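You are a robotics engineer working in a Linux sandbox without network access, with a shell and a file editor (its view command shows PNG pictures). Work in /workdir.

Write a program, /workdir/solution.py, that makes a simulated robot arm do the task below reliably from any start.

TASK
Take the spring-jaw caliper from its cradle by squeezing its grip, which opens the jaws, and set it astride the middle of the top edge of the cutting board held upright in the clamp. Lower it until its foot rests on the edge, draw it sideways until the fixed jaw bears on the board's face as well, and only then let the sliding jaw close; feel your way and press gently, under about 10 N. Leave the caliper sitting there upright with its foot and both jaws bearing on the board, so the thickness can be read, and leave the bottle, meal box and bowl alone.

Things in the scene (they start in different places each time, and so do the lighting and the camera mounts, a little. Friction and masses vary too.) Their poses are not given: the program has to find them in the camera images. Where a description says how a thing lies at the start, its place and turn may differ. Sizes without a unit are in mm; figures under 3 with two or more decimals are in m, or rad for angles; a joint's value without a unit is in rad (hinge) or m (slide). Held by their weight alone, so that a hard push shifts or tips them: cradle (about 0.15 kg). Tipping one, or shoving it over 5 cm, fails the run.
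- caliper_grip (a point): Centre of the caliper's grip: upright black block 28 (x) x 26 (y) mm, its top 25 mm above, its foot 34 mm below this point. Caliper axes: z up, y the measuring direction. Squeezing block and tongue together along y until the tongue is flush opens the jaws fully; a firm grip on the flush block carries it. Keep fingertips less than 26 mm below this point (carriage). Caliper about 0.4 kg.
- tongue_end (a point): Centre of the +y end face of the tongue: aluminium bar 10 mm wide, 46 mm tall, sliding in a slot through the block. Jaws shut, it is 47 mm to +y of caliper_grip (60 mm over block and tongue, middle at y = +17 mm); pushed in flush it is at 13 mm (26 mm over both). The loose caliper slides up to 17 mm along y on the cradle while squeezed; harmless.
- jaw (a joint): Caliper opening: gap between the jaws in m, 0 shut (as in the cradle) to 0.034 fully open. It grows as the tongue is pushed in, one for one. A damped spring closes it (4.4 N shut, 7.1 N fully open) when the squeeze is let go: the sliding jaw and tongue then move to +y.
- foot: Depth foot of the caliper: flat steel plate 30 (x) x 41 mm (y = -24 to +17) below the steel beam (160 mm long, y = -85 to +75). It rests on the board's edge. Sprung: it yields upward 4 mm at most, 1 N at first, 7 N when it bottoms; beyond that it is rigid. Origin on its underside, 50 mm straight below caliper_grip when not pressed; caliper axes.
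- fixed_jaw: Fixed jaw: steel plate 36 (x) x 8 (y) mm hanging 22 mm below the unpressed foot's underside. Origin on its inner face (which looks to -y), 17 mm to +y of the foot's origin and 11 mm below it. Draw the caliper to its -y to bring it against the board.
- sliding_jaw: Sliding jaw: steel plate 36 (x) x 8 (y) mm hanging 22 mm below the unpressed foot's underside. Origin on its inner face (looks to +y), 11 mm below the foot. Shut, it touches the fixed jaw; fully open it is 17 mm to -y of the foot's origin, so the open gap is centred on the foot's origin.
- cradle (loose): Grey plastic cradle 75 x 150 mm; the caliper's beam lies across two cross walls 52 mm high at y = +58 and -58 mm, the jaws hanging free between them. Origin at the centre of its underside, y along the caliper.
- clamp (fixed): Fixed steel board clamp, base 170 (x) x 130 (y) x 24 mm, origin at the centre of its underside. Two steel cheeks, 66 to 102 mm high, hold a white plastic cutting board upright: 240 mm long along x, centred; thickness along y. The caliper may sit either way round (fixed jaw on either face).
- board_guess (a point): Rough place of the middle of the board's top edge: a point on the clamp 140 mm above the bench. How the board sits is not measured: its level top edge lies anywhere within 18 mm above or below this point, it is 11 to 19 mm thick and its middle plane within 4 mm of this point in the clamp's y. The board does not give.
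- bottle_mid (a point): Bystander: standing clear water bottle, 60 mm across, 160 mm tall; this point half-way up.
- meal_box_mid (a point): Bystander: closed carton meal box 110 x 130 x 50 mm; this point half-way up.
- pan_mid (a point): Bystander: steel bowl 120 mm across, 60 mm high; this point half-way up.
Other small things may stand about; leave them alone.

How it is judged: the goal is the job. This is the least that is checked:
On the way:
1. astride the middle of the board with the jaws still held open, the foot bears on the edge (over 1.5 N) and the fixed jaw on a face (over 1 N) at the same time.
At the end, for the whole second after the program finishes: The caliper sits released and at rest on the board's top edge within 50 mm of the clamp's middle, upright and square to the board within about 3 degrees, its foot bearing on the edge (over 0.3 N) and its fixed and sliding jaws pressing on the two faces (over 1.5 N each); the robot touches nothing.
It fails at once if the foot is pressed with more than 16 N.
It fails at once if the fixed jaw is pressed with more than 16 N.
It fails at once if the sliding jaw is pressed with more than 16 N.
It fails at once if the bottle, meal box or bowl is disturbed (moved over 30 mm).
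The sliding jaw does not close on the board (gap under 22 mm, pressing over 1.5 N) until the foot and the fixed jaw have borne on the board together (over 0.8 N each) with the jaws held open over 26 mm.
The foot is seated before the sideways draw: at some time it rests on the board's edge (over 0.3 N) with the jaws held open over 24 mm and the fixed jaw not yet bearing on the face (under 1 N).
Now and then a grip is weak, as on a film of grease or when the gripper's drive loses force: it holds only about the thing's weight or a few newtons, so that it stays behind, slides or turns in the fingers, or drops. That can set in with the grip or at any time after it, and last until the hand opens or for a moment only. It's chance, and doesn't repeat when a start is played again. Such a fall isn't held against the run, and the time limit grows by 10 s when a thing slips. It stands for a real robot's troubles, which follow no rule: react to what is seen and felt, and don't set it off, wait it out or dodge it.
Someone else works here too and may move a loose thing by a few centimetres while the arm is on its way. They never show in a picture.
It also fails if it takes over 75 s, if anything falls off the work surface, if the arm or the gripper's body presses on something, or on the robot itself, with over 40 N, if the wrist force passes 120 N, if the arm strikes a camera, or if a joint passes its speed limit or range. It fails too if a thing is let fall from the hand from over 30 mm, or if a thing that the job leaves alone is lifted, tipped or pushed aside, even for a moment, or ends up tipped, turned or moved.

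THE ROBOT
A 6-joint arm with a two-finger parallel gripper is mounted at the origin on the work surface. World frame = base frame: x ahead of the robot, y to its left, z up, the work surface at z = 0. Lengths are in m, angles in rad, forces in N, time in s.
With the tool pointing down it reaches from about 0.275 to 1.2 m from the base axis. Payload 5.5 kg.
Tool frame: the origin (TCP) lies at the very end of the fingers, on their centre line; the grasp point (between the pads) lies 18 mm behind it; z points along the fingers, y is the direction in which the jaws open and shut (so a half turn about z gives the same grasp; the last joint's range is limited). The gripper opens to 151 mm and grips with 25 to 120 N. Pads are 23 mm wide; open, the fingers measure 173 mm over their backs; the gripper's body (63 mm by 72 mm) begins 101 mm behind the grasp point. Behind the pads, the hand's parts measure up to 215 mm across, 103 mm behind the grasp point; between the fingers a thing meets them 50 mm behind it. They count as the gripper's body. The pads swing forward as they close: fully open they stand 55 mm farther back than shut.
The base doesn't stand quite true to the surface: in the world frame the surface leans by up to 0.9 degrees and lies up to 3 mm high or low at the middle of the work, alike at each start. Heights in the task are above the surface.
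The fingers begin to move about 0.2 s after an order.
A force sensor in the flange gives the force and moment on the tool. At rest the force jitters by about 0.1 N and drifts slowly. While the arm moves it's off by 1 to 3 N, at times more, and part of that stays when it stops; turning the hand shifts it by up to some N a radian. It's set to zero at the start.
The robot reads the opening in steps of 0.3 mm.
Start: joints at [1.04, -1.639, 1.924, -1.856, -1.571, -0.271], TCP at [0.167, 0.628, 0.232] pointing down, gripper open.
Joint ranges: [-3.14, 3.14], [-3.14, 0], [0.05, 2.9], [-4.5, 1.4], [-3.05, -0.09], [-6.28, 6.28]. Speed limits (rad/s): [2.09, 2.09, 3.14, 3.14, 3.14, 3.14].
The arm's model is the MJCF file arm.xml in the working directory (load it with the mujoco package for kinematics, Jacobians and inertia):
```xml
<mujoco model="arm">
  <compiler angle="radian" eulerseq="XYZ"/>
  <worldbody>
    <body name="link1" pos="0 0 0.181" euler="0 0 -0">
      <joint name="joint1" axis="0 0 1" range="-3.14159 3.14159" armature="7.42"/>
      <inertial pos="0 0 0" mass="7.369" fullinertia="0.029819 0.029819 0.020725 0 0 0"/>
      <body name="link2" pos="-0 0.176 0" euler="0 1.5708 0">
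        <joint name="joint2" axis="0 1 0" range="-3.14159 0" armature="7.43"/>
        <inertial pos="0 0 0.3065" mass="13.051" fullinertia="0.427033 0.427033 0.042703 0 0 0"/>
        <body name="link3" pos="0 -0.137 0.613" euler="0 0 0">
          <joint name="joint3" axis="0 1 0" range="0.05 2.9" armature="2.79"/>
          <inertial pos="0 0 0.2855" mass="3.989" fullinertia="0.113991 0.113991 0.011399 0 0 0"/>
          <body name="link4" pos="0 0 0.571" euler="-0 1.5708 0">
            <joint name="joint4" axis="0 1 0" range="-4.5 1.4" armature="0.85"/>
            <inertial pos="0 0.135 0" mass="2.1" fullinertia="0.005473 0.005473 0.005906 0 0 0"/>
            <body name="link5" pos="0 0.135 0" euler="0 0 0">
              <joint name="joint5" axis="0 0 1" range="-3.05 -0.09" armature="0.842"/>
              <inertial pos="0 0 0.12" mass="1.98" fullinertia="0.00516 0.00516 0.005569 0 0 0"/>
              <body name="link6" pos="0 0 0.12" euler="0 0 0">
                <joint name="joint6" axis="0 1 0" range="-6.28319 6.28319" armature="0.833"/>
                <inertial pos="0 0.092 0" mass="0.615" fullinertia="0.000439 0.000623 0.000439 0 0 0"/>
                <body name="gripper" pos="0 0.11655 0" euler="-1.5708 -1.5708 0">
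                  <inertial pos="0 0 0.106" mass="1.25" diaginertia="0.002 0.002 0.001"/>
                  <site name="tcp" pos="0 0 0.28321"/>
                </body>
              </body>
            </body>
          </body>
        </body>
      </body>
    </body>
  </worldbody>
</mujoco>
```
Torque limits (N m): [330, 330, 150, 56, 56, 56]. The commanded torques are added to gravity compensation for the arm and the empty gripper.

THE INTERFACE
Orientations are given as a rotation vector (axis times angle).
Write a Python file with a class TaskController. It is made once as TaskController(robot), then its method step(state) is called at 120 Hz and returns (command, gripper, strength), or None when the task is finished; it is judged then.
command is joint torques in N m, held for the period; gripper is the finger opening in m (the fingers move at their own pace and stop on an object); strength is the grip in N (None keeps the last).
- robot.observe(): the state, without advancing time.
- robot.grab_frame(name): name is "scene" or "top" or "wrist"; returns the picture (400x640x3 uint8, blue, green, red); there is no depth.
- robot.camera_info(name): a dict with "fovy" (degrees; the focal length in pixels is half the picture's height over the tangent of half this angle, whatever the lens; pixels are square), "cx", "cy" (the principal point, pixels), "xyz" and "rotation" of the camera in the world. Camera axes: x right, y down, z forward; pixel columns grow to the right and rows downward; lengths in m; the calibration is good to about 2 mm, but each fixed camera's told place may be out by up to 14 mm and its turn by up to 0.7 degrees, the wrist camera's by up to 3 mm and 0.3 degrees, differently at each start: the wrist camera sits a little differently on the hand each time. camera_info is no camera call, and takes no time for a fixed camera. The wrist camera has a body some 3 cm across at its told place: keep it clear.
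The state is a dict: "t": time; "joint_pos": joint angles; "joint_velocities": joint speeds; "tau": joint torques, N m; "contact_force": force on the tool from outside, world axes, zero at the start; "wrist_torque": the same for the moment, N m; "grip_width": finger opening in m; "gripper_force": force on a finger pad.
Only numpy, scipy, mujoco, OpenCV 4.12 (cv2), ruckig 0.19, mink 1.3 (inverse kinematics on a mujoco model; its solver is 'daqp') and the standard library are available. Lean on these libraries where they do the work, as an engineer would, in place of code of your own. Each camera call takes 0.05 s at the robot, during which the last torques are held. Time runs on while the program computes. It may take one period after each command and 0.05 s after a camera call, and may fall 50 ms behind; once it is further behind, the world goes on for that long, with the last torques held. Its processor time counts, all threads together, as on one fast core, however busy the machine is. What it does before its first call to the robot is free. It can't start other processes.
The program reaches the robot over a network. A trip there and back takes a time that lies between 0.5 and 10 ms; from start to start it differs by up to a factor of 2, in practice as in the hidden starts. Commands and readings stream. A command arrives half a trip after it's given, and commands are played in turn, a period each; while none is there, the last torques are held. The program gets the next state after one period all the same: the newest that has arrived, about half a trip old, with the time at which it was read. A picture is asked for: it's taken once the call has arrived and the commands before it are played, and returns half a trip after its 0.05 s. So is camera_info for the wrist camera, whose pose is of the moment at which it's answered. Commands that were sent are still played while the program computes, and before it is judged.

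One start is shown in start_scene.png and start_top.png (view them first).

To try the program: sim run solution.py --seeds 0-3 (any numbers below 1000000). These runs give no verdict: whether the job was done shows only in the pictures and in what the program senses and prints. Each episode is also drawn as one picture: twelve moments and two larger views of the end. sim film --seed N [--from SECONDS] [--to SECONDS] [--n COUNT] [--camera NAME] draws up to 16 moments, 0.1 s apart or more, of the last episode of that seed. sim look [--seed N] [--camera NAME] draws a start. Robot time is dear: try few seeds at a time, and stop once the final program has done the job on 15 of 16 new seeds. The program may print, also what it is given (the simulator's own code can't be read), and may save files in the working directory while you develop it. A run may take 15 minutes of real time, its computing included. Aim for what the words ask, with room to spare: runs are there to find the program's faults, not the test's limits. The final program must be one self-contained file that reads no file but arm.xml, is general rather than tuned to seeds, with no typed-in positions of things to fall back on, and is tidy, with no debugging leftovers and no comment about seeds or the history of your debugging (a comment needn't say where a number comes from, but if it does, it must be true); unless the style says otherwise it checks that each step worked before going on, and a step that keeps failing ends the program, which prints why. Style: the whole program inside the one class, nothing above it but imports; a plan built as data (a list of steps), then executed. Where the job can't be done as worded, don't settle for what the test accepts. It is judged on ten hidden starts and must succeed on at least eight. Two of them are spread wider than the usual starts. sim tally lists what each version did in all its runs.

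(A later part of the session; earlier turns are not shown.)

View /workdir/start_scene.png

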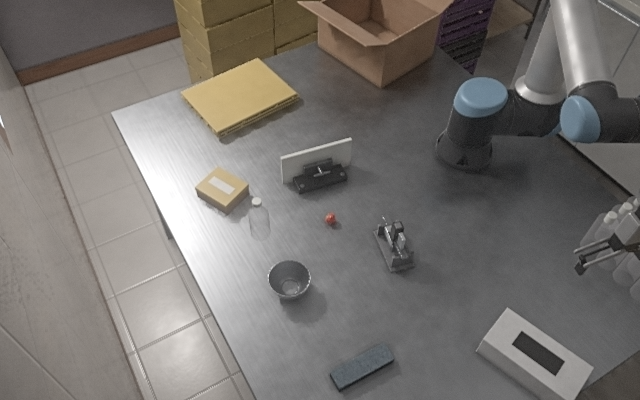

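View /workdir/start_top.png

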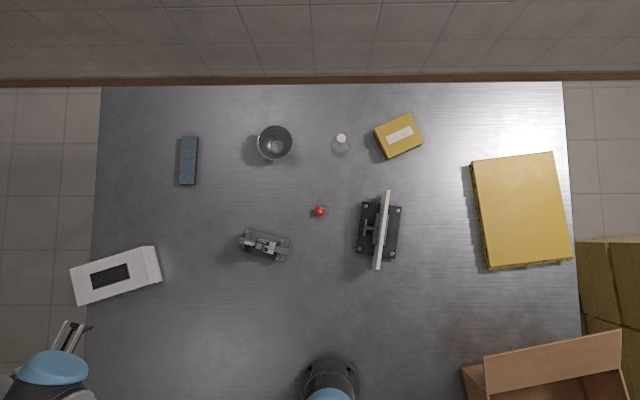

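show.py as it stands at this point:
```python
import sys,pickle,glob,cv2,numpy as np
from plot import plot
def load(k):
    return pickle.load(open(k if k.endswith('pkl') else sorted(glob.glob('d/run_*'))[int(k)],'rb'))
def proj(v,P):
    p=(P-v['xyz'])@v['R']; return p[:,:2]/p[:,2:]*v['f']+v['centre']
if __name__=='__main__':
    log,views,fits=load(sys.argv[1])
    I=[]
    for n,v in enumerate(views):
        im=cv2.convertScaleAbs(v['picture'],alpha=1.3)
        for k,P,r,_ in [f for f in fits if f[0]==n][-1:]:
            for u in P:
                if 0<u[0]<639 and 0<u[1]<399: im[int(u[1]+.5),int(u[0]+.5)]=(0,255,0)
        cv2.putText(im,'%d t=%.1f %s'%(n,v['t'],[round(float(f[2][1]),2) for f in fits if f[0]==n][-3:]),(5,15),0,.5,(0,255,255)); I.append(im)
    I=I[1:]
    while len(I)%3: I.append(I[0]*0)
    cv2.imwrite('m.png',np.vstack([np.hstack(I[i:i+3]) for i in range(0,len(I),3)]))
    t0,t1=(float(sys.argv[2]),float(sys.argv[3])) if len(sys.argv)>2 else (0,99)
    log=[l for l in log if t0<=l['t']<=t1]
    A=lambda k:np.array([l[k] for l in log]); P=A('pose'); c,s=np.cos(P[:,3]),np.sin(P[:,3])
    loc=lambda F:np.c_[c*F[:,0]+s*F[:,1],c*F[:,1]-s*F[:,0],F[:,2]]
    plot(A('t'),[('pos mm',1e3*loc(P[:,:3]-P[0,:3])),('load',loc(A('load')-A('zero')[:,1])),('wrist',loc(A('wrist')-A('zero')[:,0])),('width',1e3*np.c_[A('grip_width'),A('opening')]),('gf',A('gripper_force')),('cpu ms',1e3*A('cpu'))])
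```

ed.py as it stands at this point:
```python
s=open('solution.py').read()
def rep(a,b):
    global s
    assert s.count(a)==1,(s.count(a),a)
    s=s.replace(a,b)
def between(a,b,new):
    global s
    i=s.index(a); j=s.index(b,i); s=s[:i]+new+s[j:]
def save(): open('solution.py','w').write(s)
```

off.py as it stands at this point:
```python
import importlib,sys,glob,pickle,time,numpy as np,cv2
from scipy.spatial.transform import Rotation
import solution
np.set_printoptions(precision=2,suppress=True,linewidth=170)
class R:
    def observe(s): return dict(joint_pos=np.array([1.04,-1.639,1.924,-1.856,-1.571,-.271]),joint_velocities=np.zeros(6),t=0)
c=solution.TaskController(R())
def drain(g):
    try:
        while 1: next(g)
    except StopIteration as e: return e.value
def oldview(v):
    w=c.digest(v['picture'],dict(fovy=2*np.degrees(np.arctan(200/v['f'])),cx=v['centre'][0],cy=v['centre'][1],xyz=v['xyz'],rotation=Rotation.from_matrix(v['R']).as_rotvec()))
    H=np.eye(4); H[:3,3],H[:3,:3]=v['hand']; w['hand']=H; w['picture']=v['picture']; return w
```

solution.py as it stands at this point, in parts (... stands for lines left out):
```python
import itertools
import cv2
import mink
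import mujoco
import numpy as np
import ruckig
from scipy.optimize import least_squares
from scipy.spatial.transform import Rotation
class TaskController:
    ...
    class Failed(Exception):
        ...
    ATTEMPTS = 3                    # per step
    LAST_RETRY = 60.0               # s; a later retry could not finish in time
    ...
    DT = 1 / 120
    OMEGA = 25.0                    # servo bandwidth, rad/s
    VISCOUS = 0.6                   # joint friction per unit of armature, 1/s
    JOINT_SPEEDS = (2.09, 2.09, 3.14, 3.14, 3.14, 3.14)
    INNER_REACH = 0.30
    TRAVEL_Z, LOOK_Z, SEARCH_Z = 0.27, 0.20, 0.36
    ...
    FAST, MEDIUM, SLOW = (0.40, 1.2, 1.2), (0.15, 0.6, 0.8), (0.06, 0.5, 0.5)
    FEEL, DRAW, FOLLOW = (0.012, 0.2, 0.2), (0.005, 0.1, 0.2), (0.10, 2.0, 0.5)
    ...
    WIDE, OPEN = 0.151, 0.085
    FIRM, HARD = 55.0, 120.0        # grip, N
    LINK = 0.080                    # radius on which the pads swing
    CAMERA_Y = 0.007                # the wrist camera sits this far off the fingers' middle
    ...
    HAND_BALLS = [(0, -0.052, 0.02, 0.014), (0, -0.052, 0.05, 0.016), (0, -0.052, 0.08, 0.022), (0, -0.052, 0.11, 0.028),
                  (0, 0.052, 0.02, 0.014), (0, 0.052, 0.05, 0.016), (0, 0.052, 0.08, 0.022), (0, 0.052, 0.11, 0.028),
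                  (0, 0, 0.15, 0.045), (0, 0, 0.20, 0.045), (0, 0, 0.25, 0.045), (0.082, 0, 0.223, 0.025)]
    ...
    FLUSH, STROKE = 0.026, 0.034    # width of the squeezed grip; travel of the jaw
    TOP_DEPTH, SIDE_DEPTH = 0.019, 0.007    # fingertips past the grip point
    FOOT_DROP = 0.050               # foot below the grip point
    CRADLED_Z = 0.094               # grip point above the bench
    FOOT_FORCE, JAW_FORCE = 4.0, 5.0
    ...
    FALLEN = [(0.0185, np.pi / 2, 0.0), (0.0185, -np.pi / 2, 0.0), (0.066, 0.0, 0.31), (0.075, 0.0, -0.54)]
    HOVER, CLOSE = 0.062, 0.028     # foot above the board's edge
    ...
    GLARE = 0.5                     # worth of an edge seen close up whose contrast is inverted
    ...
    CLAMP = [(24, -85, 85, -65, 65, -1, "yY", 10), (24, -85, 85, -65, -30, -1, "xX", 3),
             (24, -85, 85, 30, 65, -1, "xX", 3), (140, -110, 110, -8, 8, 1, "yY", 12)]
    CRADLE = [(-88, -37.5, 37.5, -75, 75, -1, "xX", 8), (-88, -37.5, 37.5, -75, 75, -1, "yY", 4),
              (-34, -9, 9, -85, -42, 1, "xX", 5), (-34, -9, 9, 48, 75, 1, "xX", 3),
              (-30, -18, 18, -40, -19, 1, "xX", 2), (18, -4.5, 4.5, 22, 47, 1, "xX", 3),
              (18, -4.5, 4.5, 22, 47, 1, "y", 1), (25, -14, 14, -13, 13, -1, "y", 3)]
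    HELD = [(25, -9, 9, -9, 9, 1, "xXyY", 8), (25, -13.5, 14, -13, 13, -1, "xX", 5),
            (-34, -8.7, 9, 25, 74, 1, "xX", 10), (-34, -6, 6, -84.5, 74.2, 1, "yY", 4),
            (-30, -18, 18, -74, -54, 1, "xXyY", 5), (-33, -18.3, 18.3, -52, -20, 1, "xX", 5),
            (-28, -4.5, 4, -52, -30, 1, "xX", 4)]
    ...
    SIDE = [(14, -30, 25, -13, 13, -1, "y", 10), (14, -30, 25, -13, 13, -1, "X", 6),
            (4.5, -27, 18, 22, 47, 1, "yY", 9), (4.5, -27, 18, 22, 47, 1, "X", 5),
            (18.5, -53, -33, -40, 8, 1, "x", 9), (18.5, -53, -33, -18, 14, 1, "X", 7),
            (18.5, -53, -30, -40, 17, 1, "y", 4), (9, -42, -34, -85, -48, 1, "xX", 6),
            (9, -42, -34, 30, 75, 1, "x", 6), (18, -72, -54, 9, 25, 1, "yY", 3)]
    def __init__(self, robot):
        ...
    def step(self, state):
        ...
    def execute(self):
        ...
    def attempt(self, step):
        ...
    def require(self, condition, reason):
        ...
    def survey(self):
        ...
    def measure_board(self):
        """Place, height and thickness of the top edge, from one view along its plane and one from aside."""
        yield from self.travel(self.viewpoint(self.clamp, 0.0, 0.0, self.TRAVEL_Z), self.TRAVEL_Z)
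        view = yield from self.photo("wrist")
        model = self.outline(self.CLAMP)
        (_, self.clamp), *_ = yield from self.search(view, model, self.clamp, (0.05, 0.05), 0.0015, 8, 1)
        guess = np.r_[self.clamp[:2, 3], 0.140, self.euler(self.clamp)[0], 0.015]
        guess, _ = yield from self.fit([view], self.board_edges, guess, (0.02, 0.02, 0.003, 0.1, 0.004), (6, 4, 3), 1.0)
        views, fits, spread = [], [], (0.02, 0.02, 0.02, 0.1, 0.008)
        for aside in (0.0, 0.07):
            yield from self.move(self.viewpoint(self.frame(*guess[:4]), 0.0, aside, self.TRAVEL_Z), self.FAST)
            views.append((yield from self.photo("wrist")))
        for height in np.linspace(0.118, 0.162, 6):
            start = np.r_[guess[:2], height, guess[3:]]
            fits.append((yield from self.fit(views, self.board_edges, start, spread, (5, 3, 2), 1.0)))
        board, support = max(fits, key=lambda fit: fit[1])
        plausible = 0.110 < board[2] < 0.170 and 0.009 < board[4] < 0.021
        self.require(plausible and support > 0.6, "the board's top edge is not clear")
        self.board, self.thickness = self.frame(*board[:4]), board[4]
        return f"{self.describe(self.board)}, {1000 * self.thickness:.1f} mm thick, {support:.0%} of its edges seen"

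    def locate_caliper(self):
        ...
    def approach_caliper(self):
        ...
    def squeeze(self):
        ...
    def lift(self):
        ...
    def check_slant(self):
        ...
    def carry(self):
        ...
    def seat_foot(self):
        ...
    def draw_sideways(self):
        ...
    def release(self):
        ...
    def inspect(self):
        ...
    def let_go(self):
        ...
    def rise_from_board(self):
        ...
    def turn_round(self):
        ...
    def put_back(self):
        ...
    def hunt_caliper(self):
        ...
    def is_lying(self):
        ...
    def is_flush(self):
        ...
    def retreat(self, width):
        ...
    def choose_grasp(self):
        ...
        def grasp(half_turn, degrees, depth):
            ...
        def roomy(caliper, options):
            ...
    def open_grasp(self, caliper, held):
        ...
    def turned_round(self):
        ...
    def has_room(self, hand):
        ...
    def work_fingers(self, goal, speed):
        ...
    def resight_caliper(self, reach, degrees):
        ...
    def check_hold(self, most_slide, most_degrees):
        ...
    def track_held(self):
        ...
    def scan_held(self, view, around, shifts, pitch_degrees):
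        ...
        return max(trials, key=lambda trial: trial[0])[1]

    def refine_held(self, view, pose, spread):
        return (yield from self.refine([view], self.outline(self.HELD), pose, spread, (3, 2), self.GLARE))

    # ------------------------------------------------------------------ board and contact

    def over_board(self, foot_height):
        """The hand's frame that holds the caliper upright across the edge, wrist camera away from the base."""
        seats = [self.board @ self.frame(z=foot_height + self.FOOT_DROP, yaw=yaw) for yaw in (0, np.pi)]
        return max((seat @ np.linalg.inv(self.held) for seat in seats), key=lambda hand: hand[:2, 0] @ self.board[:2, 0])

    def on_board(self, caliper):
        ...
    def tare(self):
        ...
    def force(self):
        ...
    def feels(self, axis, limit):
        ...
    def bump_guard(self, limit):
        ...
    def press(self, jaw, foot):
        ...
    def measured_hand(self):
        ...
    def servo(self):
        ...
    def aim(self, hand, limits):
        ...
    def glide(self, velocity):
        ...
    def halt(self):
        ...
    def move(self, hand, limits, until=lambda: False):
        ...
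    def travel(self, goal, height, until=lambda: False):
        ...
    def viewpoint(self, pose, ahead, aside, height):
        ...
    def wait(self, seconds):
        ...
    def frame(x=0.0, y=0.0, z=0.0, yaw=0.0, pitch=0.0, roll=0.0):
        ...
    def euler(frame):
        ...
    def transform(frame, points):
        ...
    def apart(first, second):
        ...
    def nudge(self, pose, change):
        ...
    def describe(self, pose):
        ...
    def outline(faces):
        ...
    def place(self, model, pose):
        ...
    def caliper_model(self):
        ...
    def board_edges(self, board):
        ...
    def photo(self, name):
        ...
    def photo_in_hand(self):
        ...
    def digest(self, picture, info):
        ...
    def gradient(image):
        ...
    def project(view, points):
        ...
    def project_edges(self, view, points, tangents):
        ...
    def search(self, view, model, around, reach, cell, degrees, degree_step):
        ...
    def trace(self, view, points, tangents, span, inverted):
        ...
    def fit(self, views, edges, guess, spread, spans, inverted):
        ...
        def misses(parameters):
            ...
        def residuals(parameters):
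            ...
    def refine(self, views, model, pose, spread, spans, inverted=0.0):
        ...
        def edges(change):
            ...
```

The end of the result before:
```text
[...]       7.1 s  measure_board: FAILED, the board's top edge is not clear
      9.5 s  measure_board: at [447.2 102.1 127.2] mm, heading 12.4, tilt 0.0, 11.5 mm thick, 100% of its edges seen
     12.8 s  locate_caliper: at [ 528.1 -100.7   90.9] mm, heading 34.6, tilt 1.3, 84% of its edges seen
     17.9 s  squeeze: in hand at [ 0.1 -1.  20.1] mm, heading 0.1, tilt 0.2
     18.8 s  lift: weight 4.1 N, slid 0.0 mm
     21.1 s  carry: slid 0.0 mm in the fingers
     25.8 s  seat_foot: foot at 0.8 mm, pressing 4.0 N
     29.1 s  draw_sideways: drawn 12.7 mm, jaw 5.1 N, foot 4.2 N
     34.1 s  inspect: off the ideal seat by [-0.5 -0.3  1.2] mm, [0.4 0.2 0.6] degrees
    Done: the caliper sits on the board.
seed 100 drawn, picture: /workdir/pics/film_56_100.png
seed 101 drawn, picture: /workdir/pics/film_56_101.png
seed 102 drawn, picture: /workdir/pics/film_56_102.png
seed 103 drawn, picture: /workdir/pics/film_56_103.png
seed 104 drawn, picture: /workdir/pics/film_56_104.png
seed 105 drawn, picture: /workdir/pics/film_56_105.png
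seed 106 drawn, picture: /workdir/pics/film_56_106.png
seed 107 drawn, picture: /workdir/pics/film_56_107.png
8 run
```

```bash
cd /workdir; cat > brd.txt <<'E'

_B2=TaskController
class TaskController(_B2):
    ATTEMPTS=1
    def locate_caliper(s):
        yield
        s.require(False,'end')
E
cat solution.py dev.txt brd.txt > dev.py; sim run dev.py --seeds 106,107 | grep -e run_ -e board; python - <<'E'
from show import *
out=[]
for k in ('-2','-1'):
  log,views,fits=load(k)
  for n in (1,2,3):
    v=views[n]; F=[f for f in fits if f[0]==n]; print(n,[(f[2][0].round(4).tolist(),round(f[2][1],2)) for f in F]); P=F[-1][1]; x,y=270,0
    c=cv2.resize(v['picture'][y:y+310,x:x+140],None,fx=2.3,fy=2.3*1.3,interpolation=cv2.INTER_CUBIC)
    for u in (P-(x,y)+.5)*(2.3,2.99)-.5: cv2.circle(c,(int(u[0]+.5),int(u[1]+.5)),1,(0,255,0),-1)
    out.append(c)
cv2.imwrite('m.png',np.hstack(out))
E
```

View /workdir/m.png

```text
    d/run_1799223027171_3890.pkl
      5.4 s  measure_board: FAILED, the board's top edge is not clear
    Giving up: measure_board failed 1 time(s) and cannot be put right.
    d/run_1799223027242_2306.pkl
      4.8 s  measure_board: FAILED, the board's top edge is not clear
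    Giving up: measure_board failed 1 time(s) and cannot be put right.
1 [([0.5945, -0.1549, 0.14, -0.0356, 0.0215], np.float64(0.64))]
2 [([0.5966, -0.1552, 0.1215, -0.035, 0.0212], np.float64(0.61)), ([0.5965, -0.1552, 0.1216, -0.0349, 0.0212], np.float64(0.61)), ([0.5966, -0.1552, 0.1216, -0.0348, 0.0212], np.float64(0.62))]
3 [([0.5966, -0.1552, 0.1215, -0.035, 0.0212], np.float64(0.61)), ([0.5965, -0.1552, 0.1216, -0.0349, 0.0212], np.float64(0.61)), ([0.5966, -0.1552, 0.1216, -0.0348, 0.0212], np.float64(0.62))]
1 [([0.4443, 0.1055, 0.1401, 0.2159, 0.0205], np.float64(0.67))]
2 [([0.446, 0.1066, 0.1271, 0.2152, 0.0211], np.float64(0.63))]
3 [([0.446, 0.1066, 0.1271, 0.2152, 0.0211], np.float64(0.63))]
```

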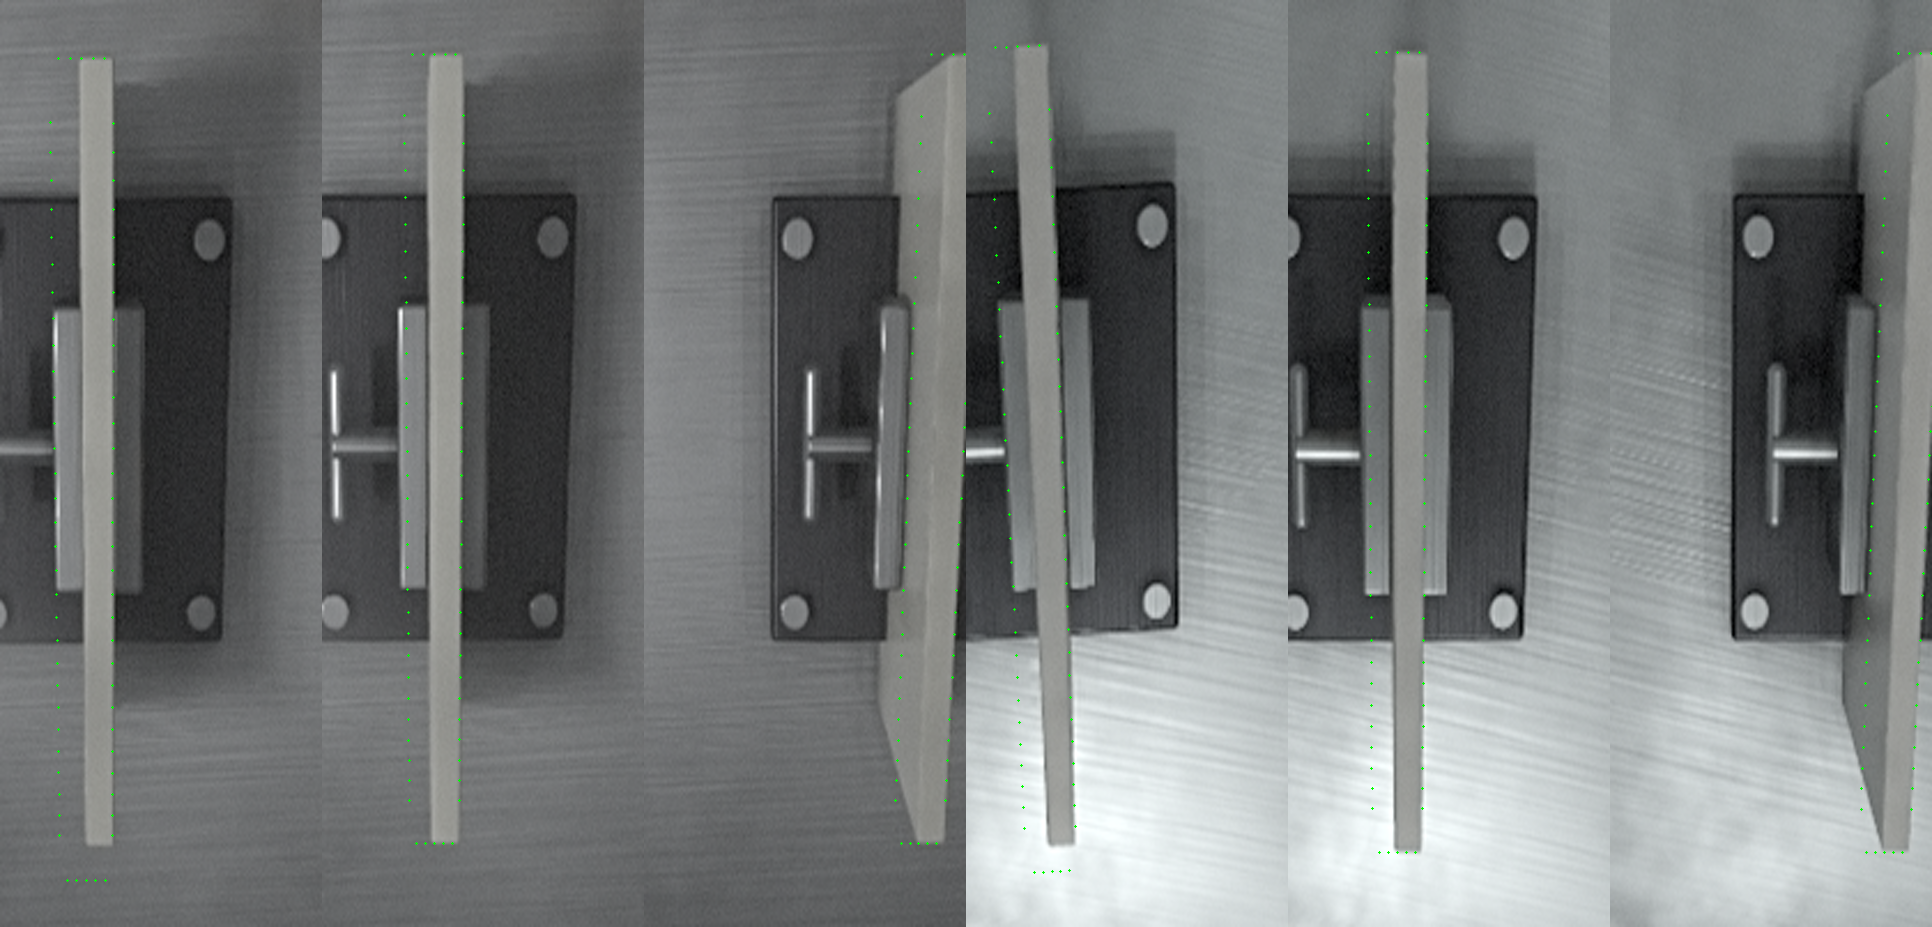

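```bash
cd /workdir; python - <<'E'
from ed import *
between("        guess = np.r_[self.clamp[:2, 3], 0.140","        self.board, self.thickness = self.frame",'''        board = np.r_[self.clamp[:2, 3], 0.140, self.euler(self.clamp)[0], 0.015]
        board, _ = yield from self.fit_board_across(view, board)
        yield from self.move(self.viewpoint(self.frame(*board[:4]), 0.0, 0.0, self.TRAVEL_Z), self.FAST)
        along = yield from self.photo("wrist")
        yield from self.move(self.hand @ self.frame(y=0.07), self.FAST)
        aside = yield from self.photo("wrist")
        board, _ = yield from self.fit_board_across(along, board)
        board, support = yield from self.fit_board_height([along, aside], board)
        plausible = 0.110 < board[2] < 0.170 and 0.0095 < board[4] < 0.0205
        self.require(plausible and support > 0.72, "the board's top edge is not clear")
''')
rep('''    def over_board(self''','''    def fit_board_across(self, view, board):
        """Fits the top edge from several places and thicknesses, as a cheek's edge can pass for the board's."""
        fits, across = [], self.frame(yaw=board[3])[:2, 1]
        for shift, thickness in itertools.product((-0.006, -0.002, 0.002, 0.006), (0.0125, 0.0175)):
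            start = np.r_[board[:2] + shift * across, board[2:4], thickness]
            fits.append((yield from self.fit([view], self.board_edges, start, (0.02, 0.02, 0.001, 0.1, 0.004), (4, 2), 1.0)))
        return max(fits, key=lambda fit: fit[1])

    def fit_board_height(self, views, board):
        fits = []
        for height in np.linspace(0.118, 0.162, 6):
            start = np.r_[board[:2], height, board[3:]]
            fits.append((yield from self.fit(views, self.board_edges, start, (0.02, 0.02, 0.02, 0.1, 0.008), (5, 3, 2), 1.0)))
        return max(fits, key=lambda fit: fit[1])

    def over_board(self''')
save()
E
cat > t7.py <<'E'
from off import *
S=[];seen=set()
for f in sorted(glob.glob('old/run_*'))[:-5]+sorted(glob.glob('d/run_*')):
    log,views,fits=pickle.load(open(f,'rb')); key=f[-8:]
    if key in seen: continue
    seen.add(key)
    V=[oldview(v) if 'old' in f else c.digest(v['picture'],v['info']) for v in views[:4]]
    (s,p),*_=drain(c.search(V[0],c.outline(c.CLAMP),c.frame(.55),(.32,.5),.003,90,4))
    (s,p),*_=drain(c.search(V[1],c.outline(c.CLAMP),p,(.05,.05),.0015,8,1)); R=[]
    t=time.process_time()
    for dy,dyaw in((0,0),(.003,.01),(-.003,-.01)):
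        b=np.r_[(p@c.frame(y=dy))[:2,3],.14,c.euler(p)[0]+dyaw,.015]
        b1,s1=drain(c.fit_board_across(V[1],b)); b2,s2=drain(c.fit_board_across(V[2],b1)); b,s=drain(c.fit_board_height(V[2:],b2)); R.append(np.r_[b*1e3,s])
    print(key,'%.2f %.2f'%(s1,s2),'t1 %.1f'%(b1[4]*1e3),R[0],np.ptp(R,axis=0),'%.2f'%((time.process_time()-t)/3))
E
python t7.py
```

```text
0903.pkl 0.69 0.91 t1 8.8 [ 612.14  281.19  123.37 -431.96   11.2     0.98] [0.   0.   0.01 0.11 0.   0.  ] 0.55
5845.pkl 0.90 0.84 t1 16.9 [ 544.72  128.1   135.81 -371.88   17.03    0.94] [0.01 0.01 0.03 0.01 0.01 0.  ] 0.43
5846.pkl 0.73 0.93 t1 17.1 [ 494.16 -208.59  136.98  405.81   17.25    1.  ] [0.01 0.01 0.03 0.05 0.01 0.  ] 0.45
5850.pkl 0.93 0.93 t1 15.9 [ 522.99 -268.5   136.97   75.04   15.78    1.  ] [0.01 0.   0.02 0.06 0.   0.  ] 0.45
7276.pkl 0.93 0.94 t1 12.3 [383.3  334.55 133.6  258.6   12.37   0.99] [0.06 0.01 0.16 0.04 0.01 0.01] 0.49
7767.pkl 0.73 0.93 t1 15.1 [ 567.4  -253.66  128.13 -242.7    14.59    1.  ] [0.01 0.   0.02 0.02 0.   0.  ] 0.38
1327.pkl 0.69 0.86 t1 18.8 [ 539.3  -267.27  123.81 -194.91   18.82    1.  ] [0.02 0.01 0.06 0.03 0.   0.  ] 0.43
9486.pkl 0.83 0.91 t1 19.7 [ 605.79  148.6   153.51 -110.08   18.61    0.98] [0.01 0.   0.01 0.02 0.01 0.  ] 0.42
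1495.pkl 0.67 0.87 t1 15.1 [ 640.41 -255.57  119.13  249.9    17.77    0.94] [0.   0.   0.02 0.02 0.01 0.  ] 0.47
0672.pkl 0.80 0.94 t1 16.9 [ 522.53  213.08  132.24 -313.     16.81    0.99] [0.   0.01 0.01 0.   0.   0.  ] 0.45
9859.pkl 1.00 1.00 t1 13.1 [ 396.85  287.29  140.54 -422.08   13.02    0.98] [0.   0.   0.02 0.04 0.   0.  ] 0.33
2118.pkl 1.00 1.00 t1 12.8 [ 406.38 -194.02  139.9  -289.19   12.95    0.99] [0.03 0.01 0.01 0.04 0.01 0.  ] 0.36
5687.pkl 0.73 0.93 t1 17.6 [ 456.92 -112.85  149.1  -215.11   14.42    0.92] [0.   0.01 0.09 0.11 0.01 0.  ] 0.34
5332.pkl 0.89 0.90 t1 15.8 [ 598.82 -136.26  121.92  323.9    16.72    0.95] [0.04 0.02 0.06 0.08 0.01 0.  ] 0.44
0933.pkl 0.89 0.93 t1 19.0 [ 417.41  182.58  154.34 -408.72   18.24    0.98] [0.02 0.01 0.02 0.03 0.   0.  ] 0.35
5742.pkl 0.93 0.93 t1 19.2 [ 537.6   207.09  145.65 -121.16   18.91    1.  ] [0.01 0.   0.01 0.02 0.   0.  ] 0.36
9534.pkl 0.93 0.89 t1 16.6 [ 614.18 -119.71  145.42 -136.33   16.24    0.98] [0.02 0.   0.01 0.03 0.   0.  ] 0.32
8416.pkl 0.87 0.90 t1 18.4 [ 459.47 -270.58  145.24 -375.72   17.9     0.99] [0.01 0.01 0.04 0.06 0.   0.  ] 0.37
0614.pkl 0.71 0.93 t1 18.3 [ 494.09 -208.63  136.88  405.16   17.26    1.  ] [0.01 0.01 0.04 0.05 0.01 0.  ] 0.43
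7871.pkl 0.89 0.83 t1 16.8 [ 544.68  128.18  136.32 -372.61   17.      0.92] [0.01 0.01 0.07 0.08 0.   0.  ] 0.48
0272.pkl 0.93 0.93 t1 15.5 [ 522.96 -268.46  136.93   75.16   15.79    0.99] [0.   0.01 0.02 0.06 0.01 0.  ] 0.46
3822.pkl 0.93 0.93 t1 15.8 [ 505.39  266.78  127.91 -368.84   16.51    1.  ] [0.01 0.01 0.02 0.03 0.01 0.  ] 0.36
1500.pkl 0.96 0.96 t1 15.4 [ 575.73 -195.65  134.   -398.84   15.65    0.99] [0.01 0.   0.01 0.05 0.   0.  ] 0.46
3890.pkl 0.91 0.93 t1 11.3 [ 596.39 -159.65  121.4   -34.48   12.41    0.96] [0.   0.   0.01 0.08 0.01 0.  ] 0.37
2306.pkl 0.90 0.97 t1 11.5 [446.7  102.28 129.09 215.66  11.69   0.93] [0.04 0.03 0.18 0.02 0.02 0.  ] 0.49
```

```bash
cd /workdir; sim run solution.py --seeds 200-207 > f2.txt; grep -e ^seed.*ran -e stopped -e peaks -e FAIL -e inspect -e Done -e Giving -e draw_ -e measure_b -e 'slid [1-9]' -e Error f2.txt
```

```text
seed 200: ran (31.43 s)
  peaks (forces smoothed over 0.04 s; joint_speed as a share of its limit): {'wrist_N': 7.01, 'joint_speed': 0.4}
      5.3 s  measure_board: at [470.5 290.2 130.5] mm, heading -16.3, tilt 0.0, 18.1 mm thick, 98% of its edges seen
     25.3 s  draw_sideways: drawn 9.7 mm, jaw 4.9 N, foot 4.2 N
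     30.1 s  inspect: off the ideal seat by [-0.   0.1  1.7] mm, [-0.1  0.3  1.4] degrees
    Done: the caliper sits on the board.
seed 201: ran (31.49 s)
  peaks (forces smoothed over 0.04 s; joint_speed as a share of its limit): {'wrist_N': 6.38, 'joint_speed': 0.48}
      5.2 s  measure_board: at [565.  115.2 140. ] mm, heading 4.6, tilt 0.0, 10.8 mm thick, 100% of its edges seen
     25.0 s  draw_sideways: drawn 13.1 mm, jaw 5.1 N, foot 3.9 N
     30.2 s  inspect: off the ideal seat by [-0.3 -0.4  0.9] mm, [-0.1  0.2  0.3] degrees
    Done: the caliper sits on the board.
seed 202: ran (31.47 s)
  peaks (forces smoothed over 0.04 s; joint_speed as a share of its limit): {'wrist_N': 7.33, 'joint_speed': 0.5}
      4.9 s  measure_board: at [400.6 201.3 149.3] mm, heading 9.7, tilt 0.0, 13.9 mm thick, 94% of its edges seen
     25.2 s  draw_sideways: drawn 12.1 mm, jaw 5.1 N, foot 4.1 N
     30.2 s  inspect: off the ideal seat by [ 0.  -0.6  1.9] mm, [0.1 0.1 0.4] degrees
    Done: the caliper sits on the board.
seed 203: ran (31.75 s)
  peaks (forces smoothed over 0.04 s; joint_speed as a share of its limit): {'wrist_N': 7.27, 'joint_speed': 0.47}
      5.2 s  measure_board: at [479.9 292.7 124.1] mm, heading -13.8, tilt 0.0, 17.5 mm thick, 99% of its edges seen
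     25.6 s  draw_sideways: drawn 9.3 mm, jaw 4.9 N, foot 4.1 N
     30.4 s  inspect: off the ideal seat by [-0.1 -0.2  1.4] mm, [0.2 0.5 0.6] degrees
    Done: the caliper sits on the board.
seed 204: ran (31.57 s)
  peaks (forces smoothed over 0.04 s; joint_speed as a share of its limit): {'wrist_N': 7.41, 'joint_speed': 0.48}
      5.2 s  measure_board: at [611.2 124.5 122.5] mm, heading -14.0, tilt 0.0, 12.5 mm thick, 100% of its edges seen
     25.2 s  draw_sideways: drawn 12.7 mm, jaw 5.1 N, foot 4.0 N
     30.3 s  inspect: off the ideal seat by [-0.8 -0.4  1. ] mm, [-0.1  0.   0.6] degrees
    Done: the caliper sits on the board.
seed 205: ran (30.55 s)
  peaks (forces smoothed over 0.04 s; joint_speed as a share of its limit): {'wrist_N': 6.41, 'joint_speed': 0.48}
      5.3 s  measure_board: at [584.7  78.3 143.7] mm, heading -16.0, tilt 0.0, 17.6 mm thick, 100% of its edges seen
     24.4 s  draw_sideways: drawn 9.4 mm, jaw 5.1 N, foot 3.9 N
     29.2 s  inspect: off the ideal seat by [-0.3 -0.4  0.4] mm, [ 0.1 -0.6  0. ] degrees
    Done: the caliper sits on the board.
seed 206: ran (33.27 s)
  peaks (forces smoothed over 0.04 s; joint_speed as a share of its limit): {'wrist_N': 7.26, 'joint_speed': 0.38}
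      5.1 s  measure_board: at [590.1 272.5 156.1] mm, heading -8.8, tilt 0.0, 11.3 mm thick, 100% of its edges seen
     26.8 s  draw_sideways: drawn 13.0 mm, jaw 5.0 N, foot 3.9 N
     32.0 s  inspect: off the ideal seat by [ 0.1 -0.2  1. ] mm, [-0.2  0.5  0.2] degrees
    Done: the caliper sits on the board.
seed 207: ran (31.51 s)
  peaks (forces smoothed over 0.04 s; joint_speed as a share of its limit): {'wrist_N': 6.51, 'joint_speed': 0.49}
      5.3 s  measure_board: at [530.3  95.8 142. ] mm, heading 3.8, tilt 0.0, 15.1 mm thick, 97% of its edges seen
     25.2 s  draw_sideways: drawn 10.9 mm, jaw 5.0 N, foot 4.0 N
     30.2 s  inspect: off the ideal seat by [-0.3 -0.2  1.6] mm, [ 0.5 -0.3  1.3] degrees
    Done: the caliper sits on the board.
```

```bash
cd /workdir; sim run solution.py --seeds 208-215 > f3.txt; grep -e ^seed.*ran -e stopped -e peaks -e FAIL -e inspect -e Done -e Giving -e draw_ -e hunt -e 'slid [1-9]' -e Error f3.txt; python - <<'E'
import cv2,glob,numpy as np
I=[cv2.resize(cv2.imread(sorted(glob.glob(f'pics/film_*_{s}.png'))[-1])[675:],None,fx=.6,fy=.6,interpolation=cv2.INTER_AREA) for s in range(200,216)]
cv2.imwrite('m.png',np.vstack([np.hstack(I[i:i+2]) for i in range(0,16,2)]))
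E
sim tally | tail -8
```

View /workdir/m.png

```text
seed 208: ran (31.99 s)
  peaks (forces smoothed over 0.04 s; joint_speed as a share of its limit): {'wrist_N': 7.08, 'joint_speed': 0.49}
     25.6 s  draw_sideways: drawn 11.7 mm, jaw 5.1 N, foot 4.0 N
     30.7 s  inspect: off the ideal seat by [ 0.1 -0.4  2.5] mm, [-0.  -0.   0.3] degrees
    Done: the caliper sits on the board.
seed 209: ran (33.17 s)
  peaks (forces smoothed over 0.04 s; joint_speed as a share of its limit): {'wrist_N': 7.08, 'joint_speed': 0.57}
     26.9 s  draw_sideways: drawn 12.3 mm, jaw 5.1 N, foot 3.9 N
     31.9 s  inspect: off the ideal seat by [-0.2 -0.5  1.6] mm, [0.1 0.2 0.3] degrees
    Done: the caliper sits on the board.
seed 210: ran (33.41 s)
  peaks (forces smoothed over 0.04 s; joint_speed as a share of its limit): {'wrist_N': 6.72, 'joint_speed': 0.55}
     27.3 s  draw_sideways: drawn 10.7 mm, jaw 5.0 N, foot 4.0 N
     32.1 s  inspect: off the ideal seat by [ 0.3 -0.5  0.8] mm, [ 0.6 -0.7  0.3] degrees
    Done: the caliper sits on the board.
seed 211: ran (30.89 s)
  peaks (forces smoothed over 0.04 s; joint_speed as a share of its limit): {'wrist_N': 7.13, 'joint_speed': 0.43}
     24.7 s  draw_sideways: drawn 10.0 mm, jaw 5.1 N, foot 3.9 N
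     29.6 s  inspect: off the ideal seat by [-0.4 -0.2  1.9] mm, [0.5 0.5 0.8] degrees
    Done: the caliper sits on the board.
seed 212: ran (34.19 s)
  peaks (forces smoothed over 0.04 s; joint_speed as a share of its limit): {'wrist_N': 6.76, 'joint_speed': 0.55}
     16.9 s  lift: weight 4.1 N, slid 5.1 mm
     20.0 s  carry: slid 5.1 mm in the fingers
     27.9 s  draw_sideways: drawn 11.5 mm, jaw 4.8 N, foot 4.0 N
     32.9 s  inspect: off the ideal seat by [-0.3 -0.3  1.9] mm, [0.1 0.3 0.8] degrees
    Done: the caliper sits on the board.
seed 213: ran (32.03 s)
  peaks (forces smoothed over 0.04 s; joint_speed as a share of its limit): {'wrist_N': 7.33, 'joint_speed': 0.52}
     25.7 s  draw_sideways: drawn 11.8 mm, jaw 5.0 N, foot 4.1 N
     30.7 s  inspect: off the ideal seat by [-0.3 -0.6  1. ] mm, [ 0.2 -0.2 -0. ] degrees
    Done: the caliper sits on the board.
seed 214: ran (31.63 s)
  peaks (forces smoothed over 0.04 s; joint_speed as a share of its limit): {'wrist_N': 7.25, 'joint_speed': 0.52}
     25.5 s  draw_sideways: drawn 10.3 mm, jaw 5.0 N, foot 4.2 N
     30.3 s  inspect: off the ideal seat by [-0.4 -0.4  1.5] mm, [0.3 0.2 0. ] degrees
    Done: the caliper sits on the board.
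seed 215: ran (31.57 s)
  peaks (forces smoothed over 0.04 s; joint_speed as a share of its limit): {'wrist_N': 6.87, 'joint_speed': 0.49}
     25.4 s  draw_sideways: drawn 11.2 mm, jaw 5.1 N, foot 4.0 N
     30.3 s  inspect: off the ideal seat by [-0.5 -0.5  1.4] mm, [-0.  -0.3  0.6] degrees
    Done: the caliper sits on the board.
version 11, dev.py: 4 runs, on seeds 1-2,5,7; peak wrist force 7 N, highest fall 140 mm, largest shift of a thing to be left alone 117 mm
version 12, dev.py: 4 runs, on seeds 2,7-8,10; peak wrist force 102 N, highest fall 138 mm, largest shift of a thing to be left alone 26 mm
version 13, dev.py: 2 runs, on seeds 2,7; peak wrist force 7 N, highest fall 140 mm, largest shift of a thing to be left alone 20 mm
version 14, dev.py: 4 runs, on seeds 1-2,8,12; peak wrist force 7 N, highest fall 130 mm, largest shift of a thing to be left alone 90 mm
version 15, dev.py: 1 runs, on seeds 19; peak wrist force 6 N, highest fall 0 mm, largest shift of a thing to be left alone 18 mm
version 16, solution.py: 8 runs, on seeds 100-107; peak wrist force 11 N, highest fall 0 mm, largest shift of a thing to be left alone 27 mm
version 17, dev.py: 2 runs, on seeds 106-107; peak wrist force 3 N, highest fall 0 mm, largest shift of a thing to be left alone 0 mm
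version 18, solution.py as it stands: 16 runs, on seeds 200-215; peak wrist force 7 N, highest fall 0 mm, largest shift of a thing to be left alone 28 mm
```

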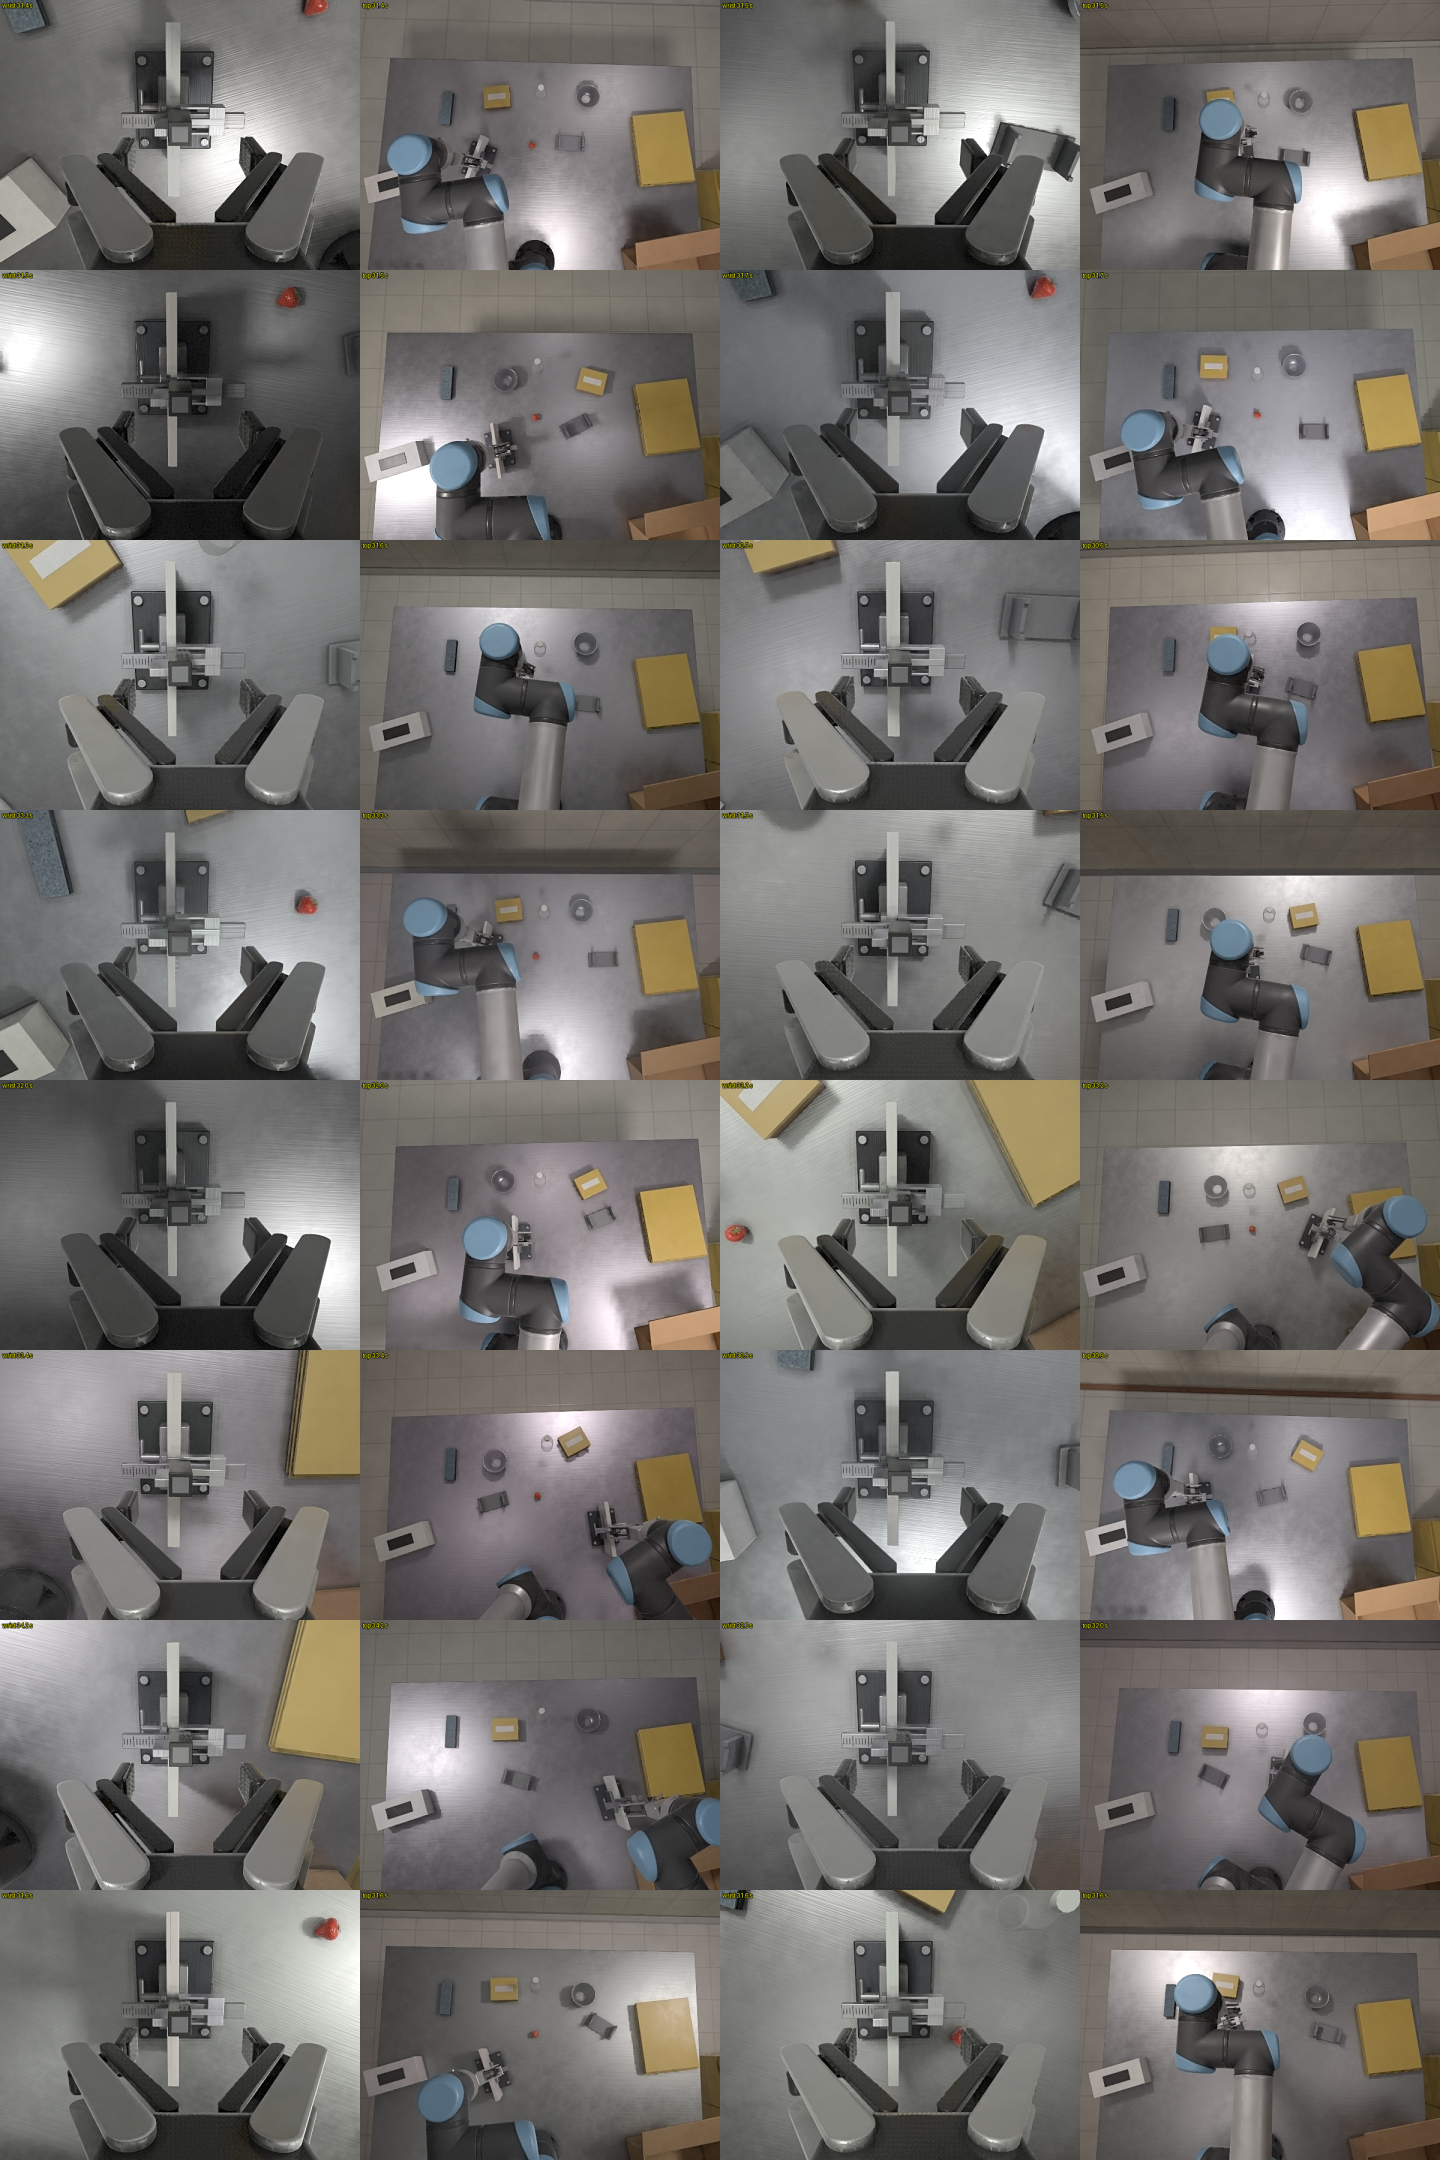

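```bash
cd /workdir; sim tally; sim film --seed 19 --camera top --n 16 --from 0 --to 20; python - <<'E'
import cv2,glob,numpy as np
from show import *
log,views,fits=load('d/run_1799222856485_1500.pkl')
a=views[0]['picture']; b=cv2.resize(cv2.imread('pics/film_48_19.png')[675:,600:],(533,400))
cv2.imwrite('m.png',np.vstack([np.hstack([a[:,53:586],b]),np.hstack([views[4]['picture'][:,53:586],views[9]['picture'][:,53:586]])]))
E
ls -t pics | head -1
```

View /workdir/m.png

```text
versions 1-6: 23 runs
version 7, dev.py: 4 runs, on seeds 11,15-17; peak wrist force 7 N, highest fall 0 mm, largest shift of a thing to be left alone 26 mm
version 8, dev.py: 1 runs, on seeds 17; peak wrist force 7 N, highest fall 0 mm, largest shift of a thing to be left alone 26 mm
version 9, dev.py: 1 runs, on seeds 18; peak wrist force 9 N, highest fall 18 mm, largest shift of a thing to be left alone 27 mm
version 10, dev.py: 4 runs, on seeds 1-4; peak wrist force 10 N, highest fall 111 mm, largest shift of a thing to be left alone 43 mm
version 11, dev.py: 4 runs, on seeds 1-2,5,7; peak wrist force 7 N, highest fall 140 mm, largest shift of a thing to be left alone 117 mm
version 12, dev.py: 4 runs, on seeds 2,7-8,10; peak wrist force 102 N, highest fall 138 mm, largest shift of a thing to be left alone 26 mm
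version 13, dev.py: 2 runs, on seeds 2,7; peak wrist force 7 N, highest fall 140 mm, largest shift of a thing to be left alone 20 mm
version 14, dev.py: 4 runs, on seeds 1-2,8,12; peak wrist force 7 N, highest fall 130 mm, largest shift of a thing to be left alone 90 mm
version 15, dev.py: 1 runs, on seeds 19; peak wrist force 6 N, highest fall 0 mm, largest shift of a thing to be left alone 18 mm
version 16, solution.py: 8 runs, on seeds 100-107; peak wrist force 11 N, highest fall 0 mm, largest shift of a thing to be left alone 27 mm
version 17, dev.py: 2 runs, on seeds 106-107; peak wrist force 3 N, highest fall 0 mm, largest shift of a thing to be left alone 0 mm
version 18, solution.py as it stands: 16 runs, on seeds 200-215; peak wrist force 7 N, highest fall 0 mm, largest shift of a thing to be left alone 28 mm
picture: /workdir/pics/part_0_19.png
part_0_19.png
```

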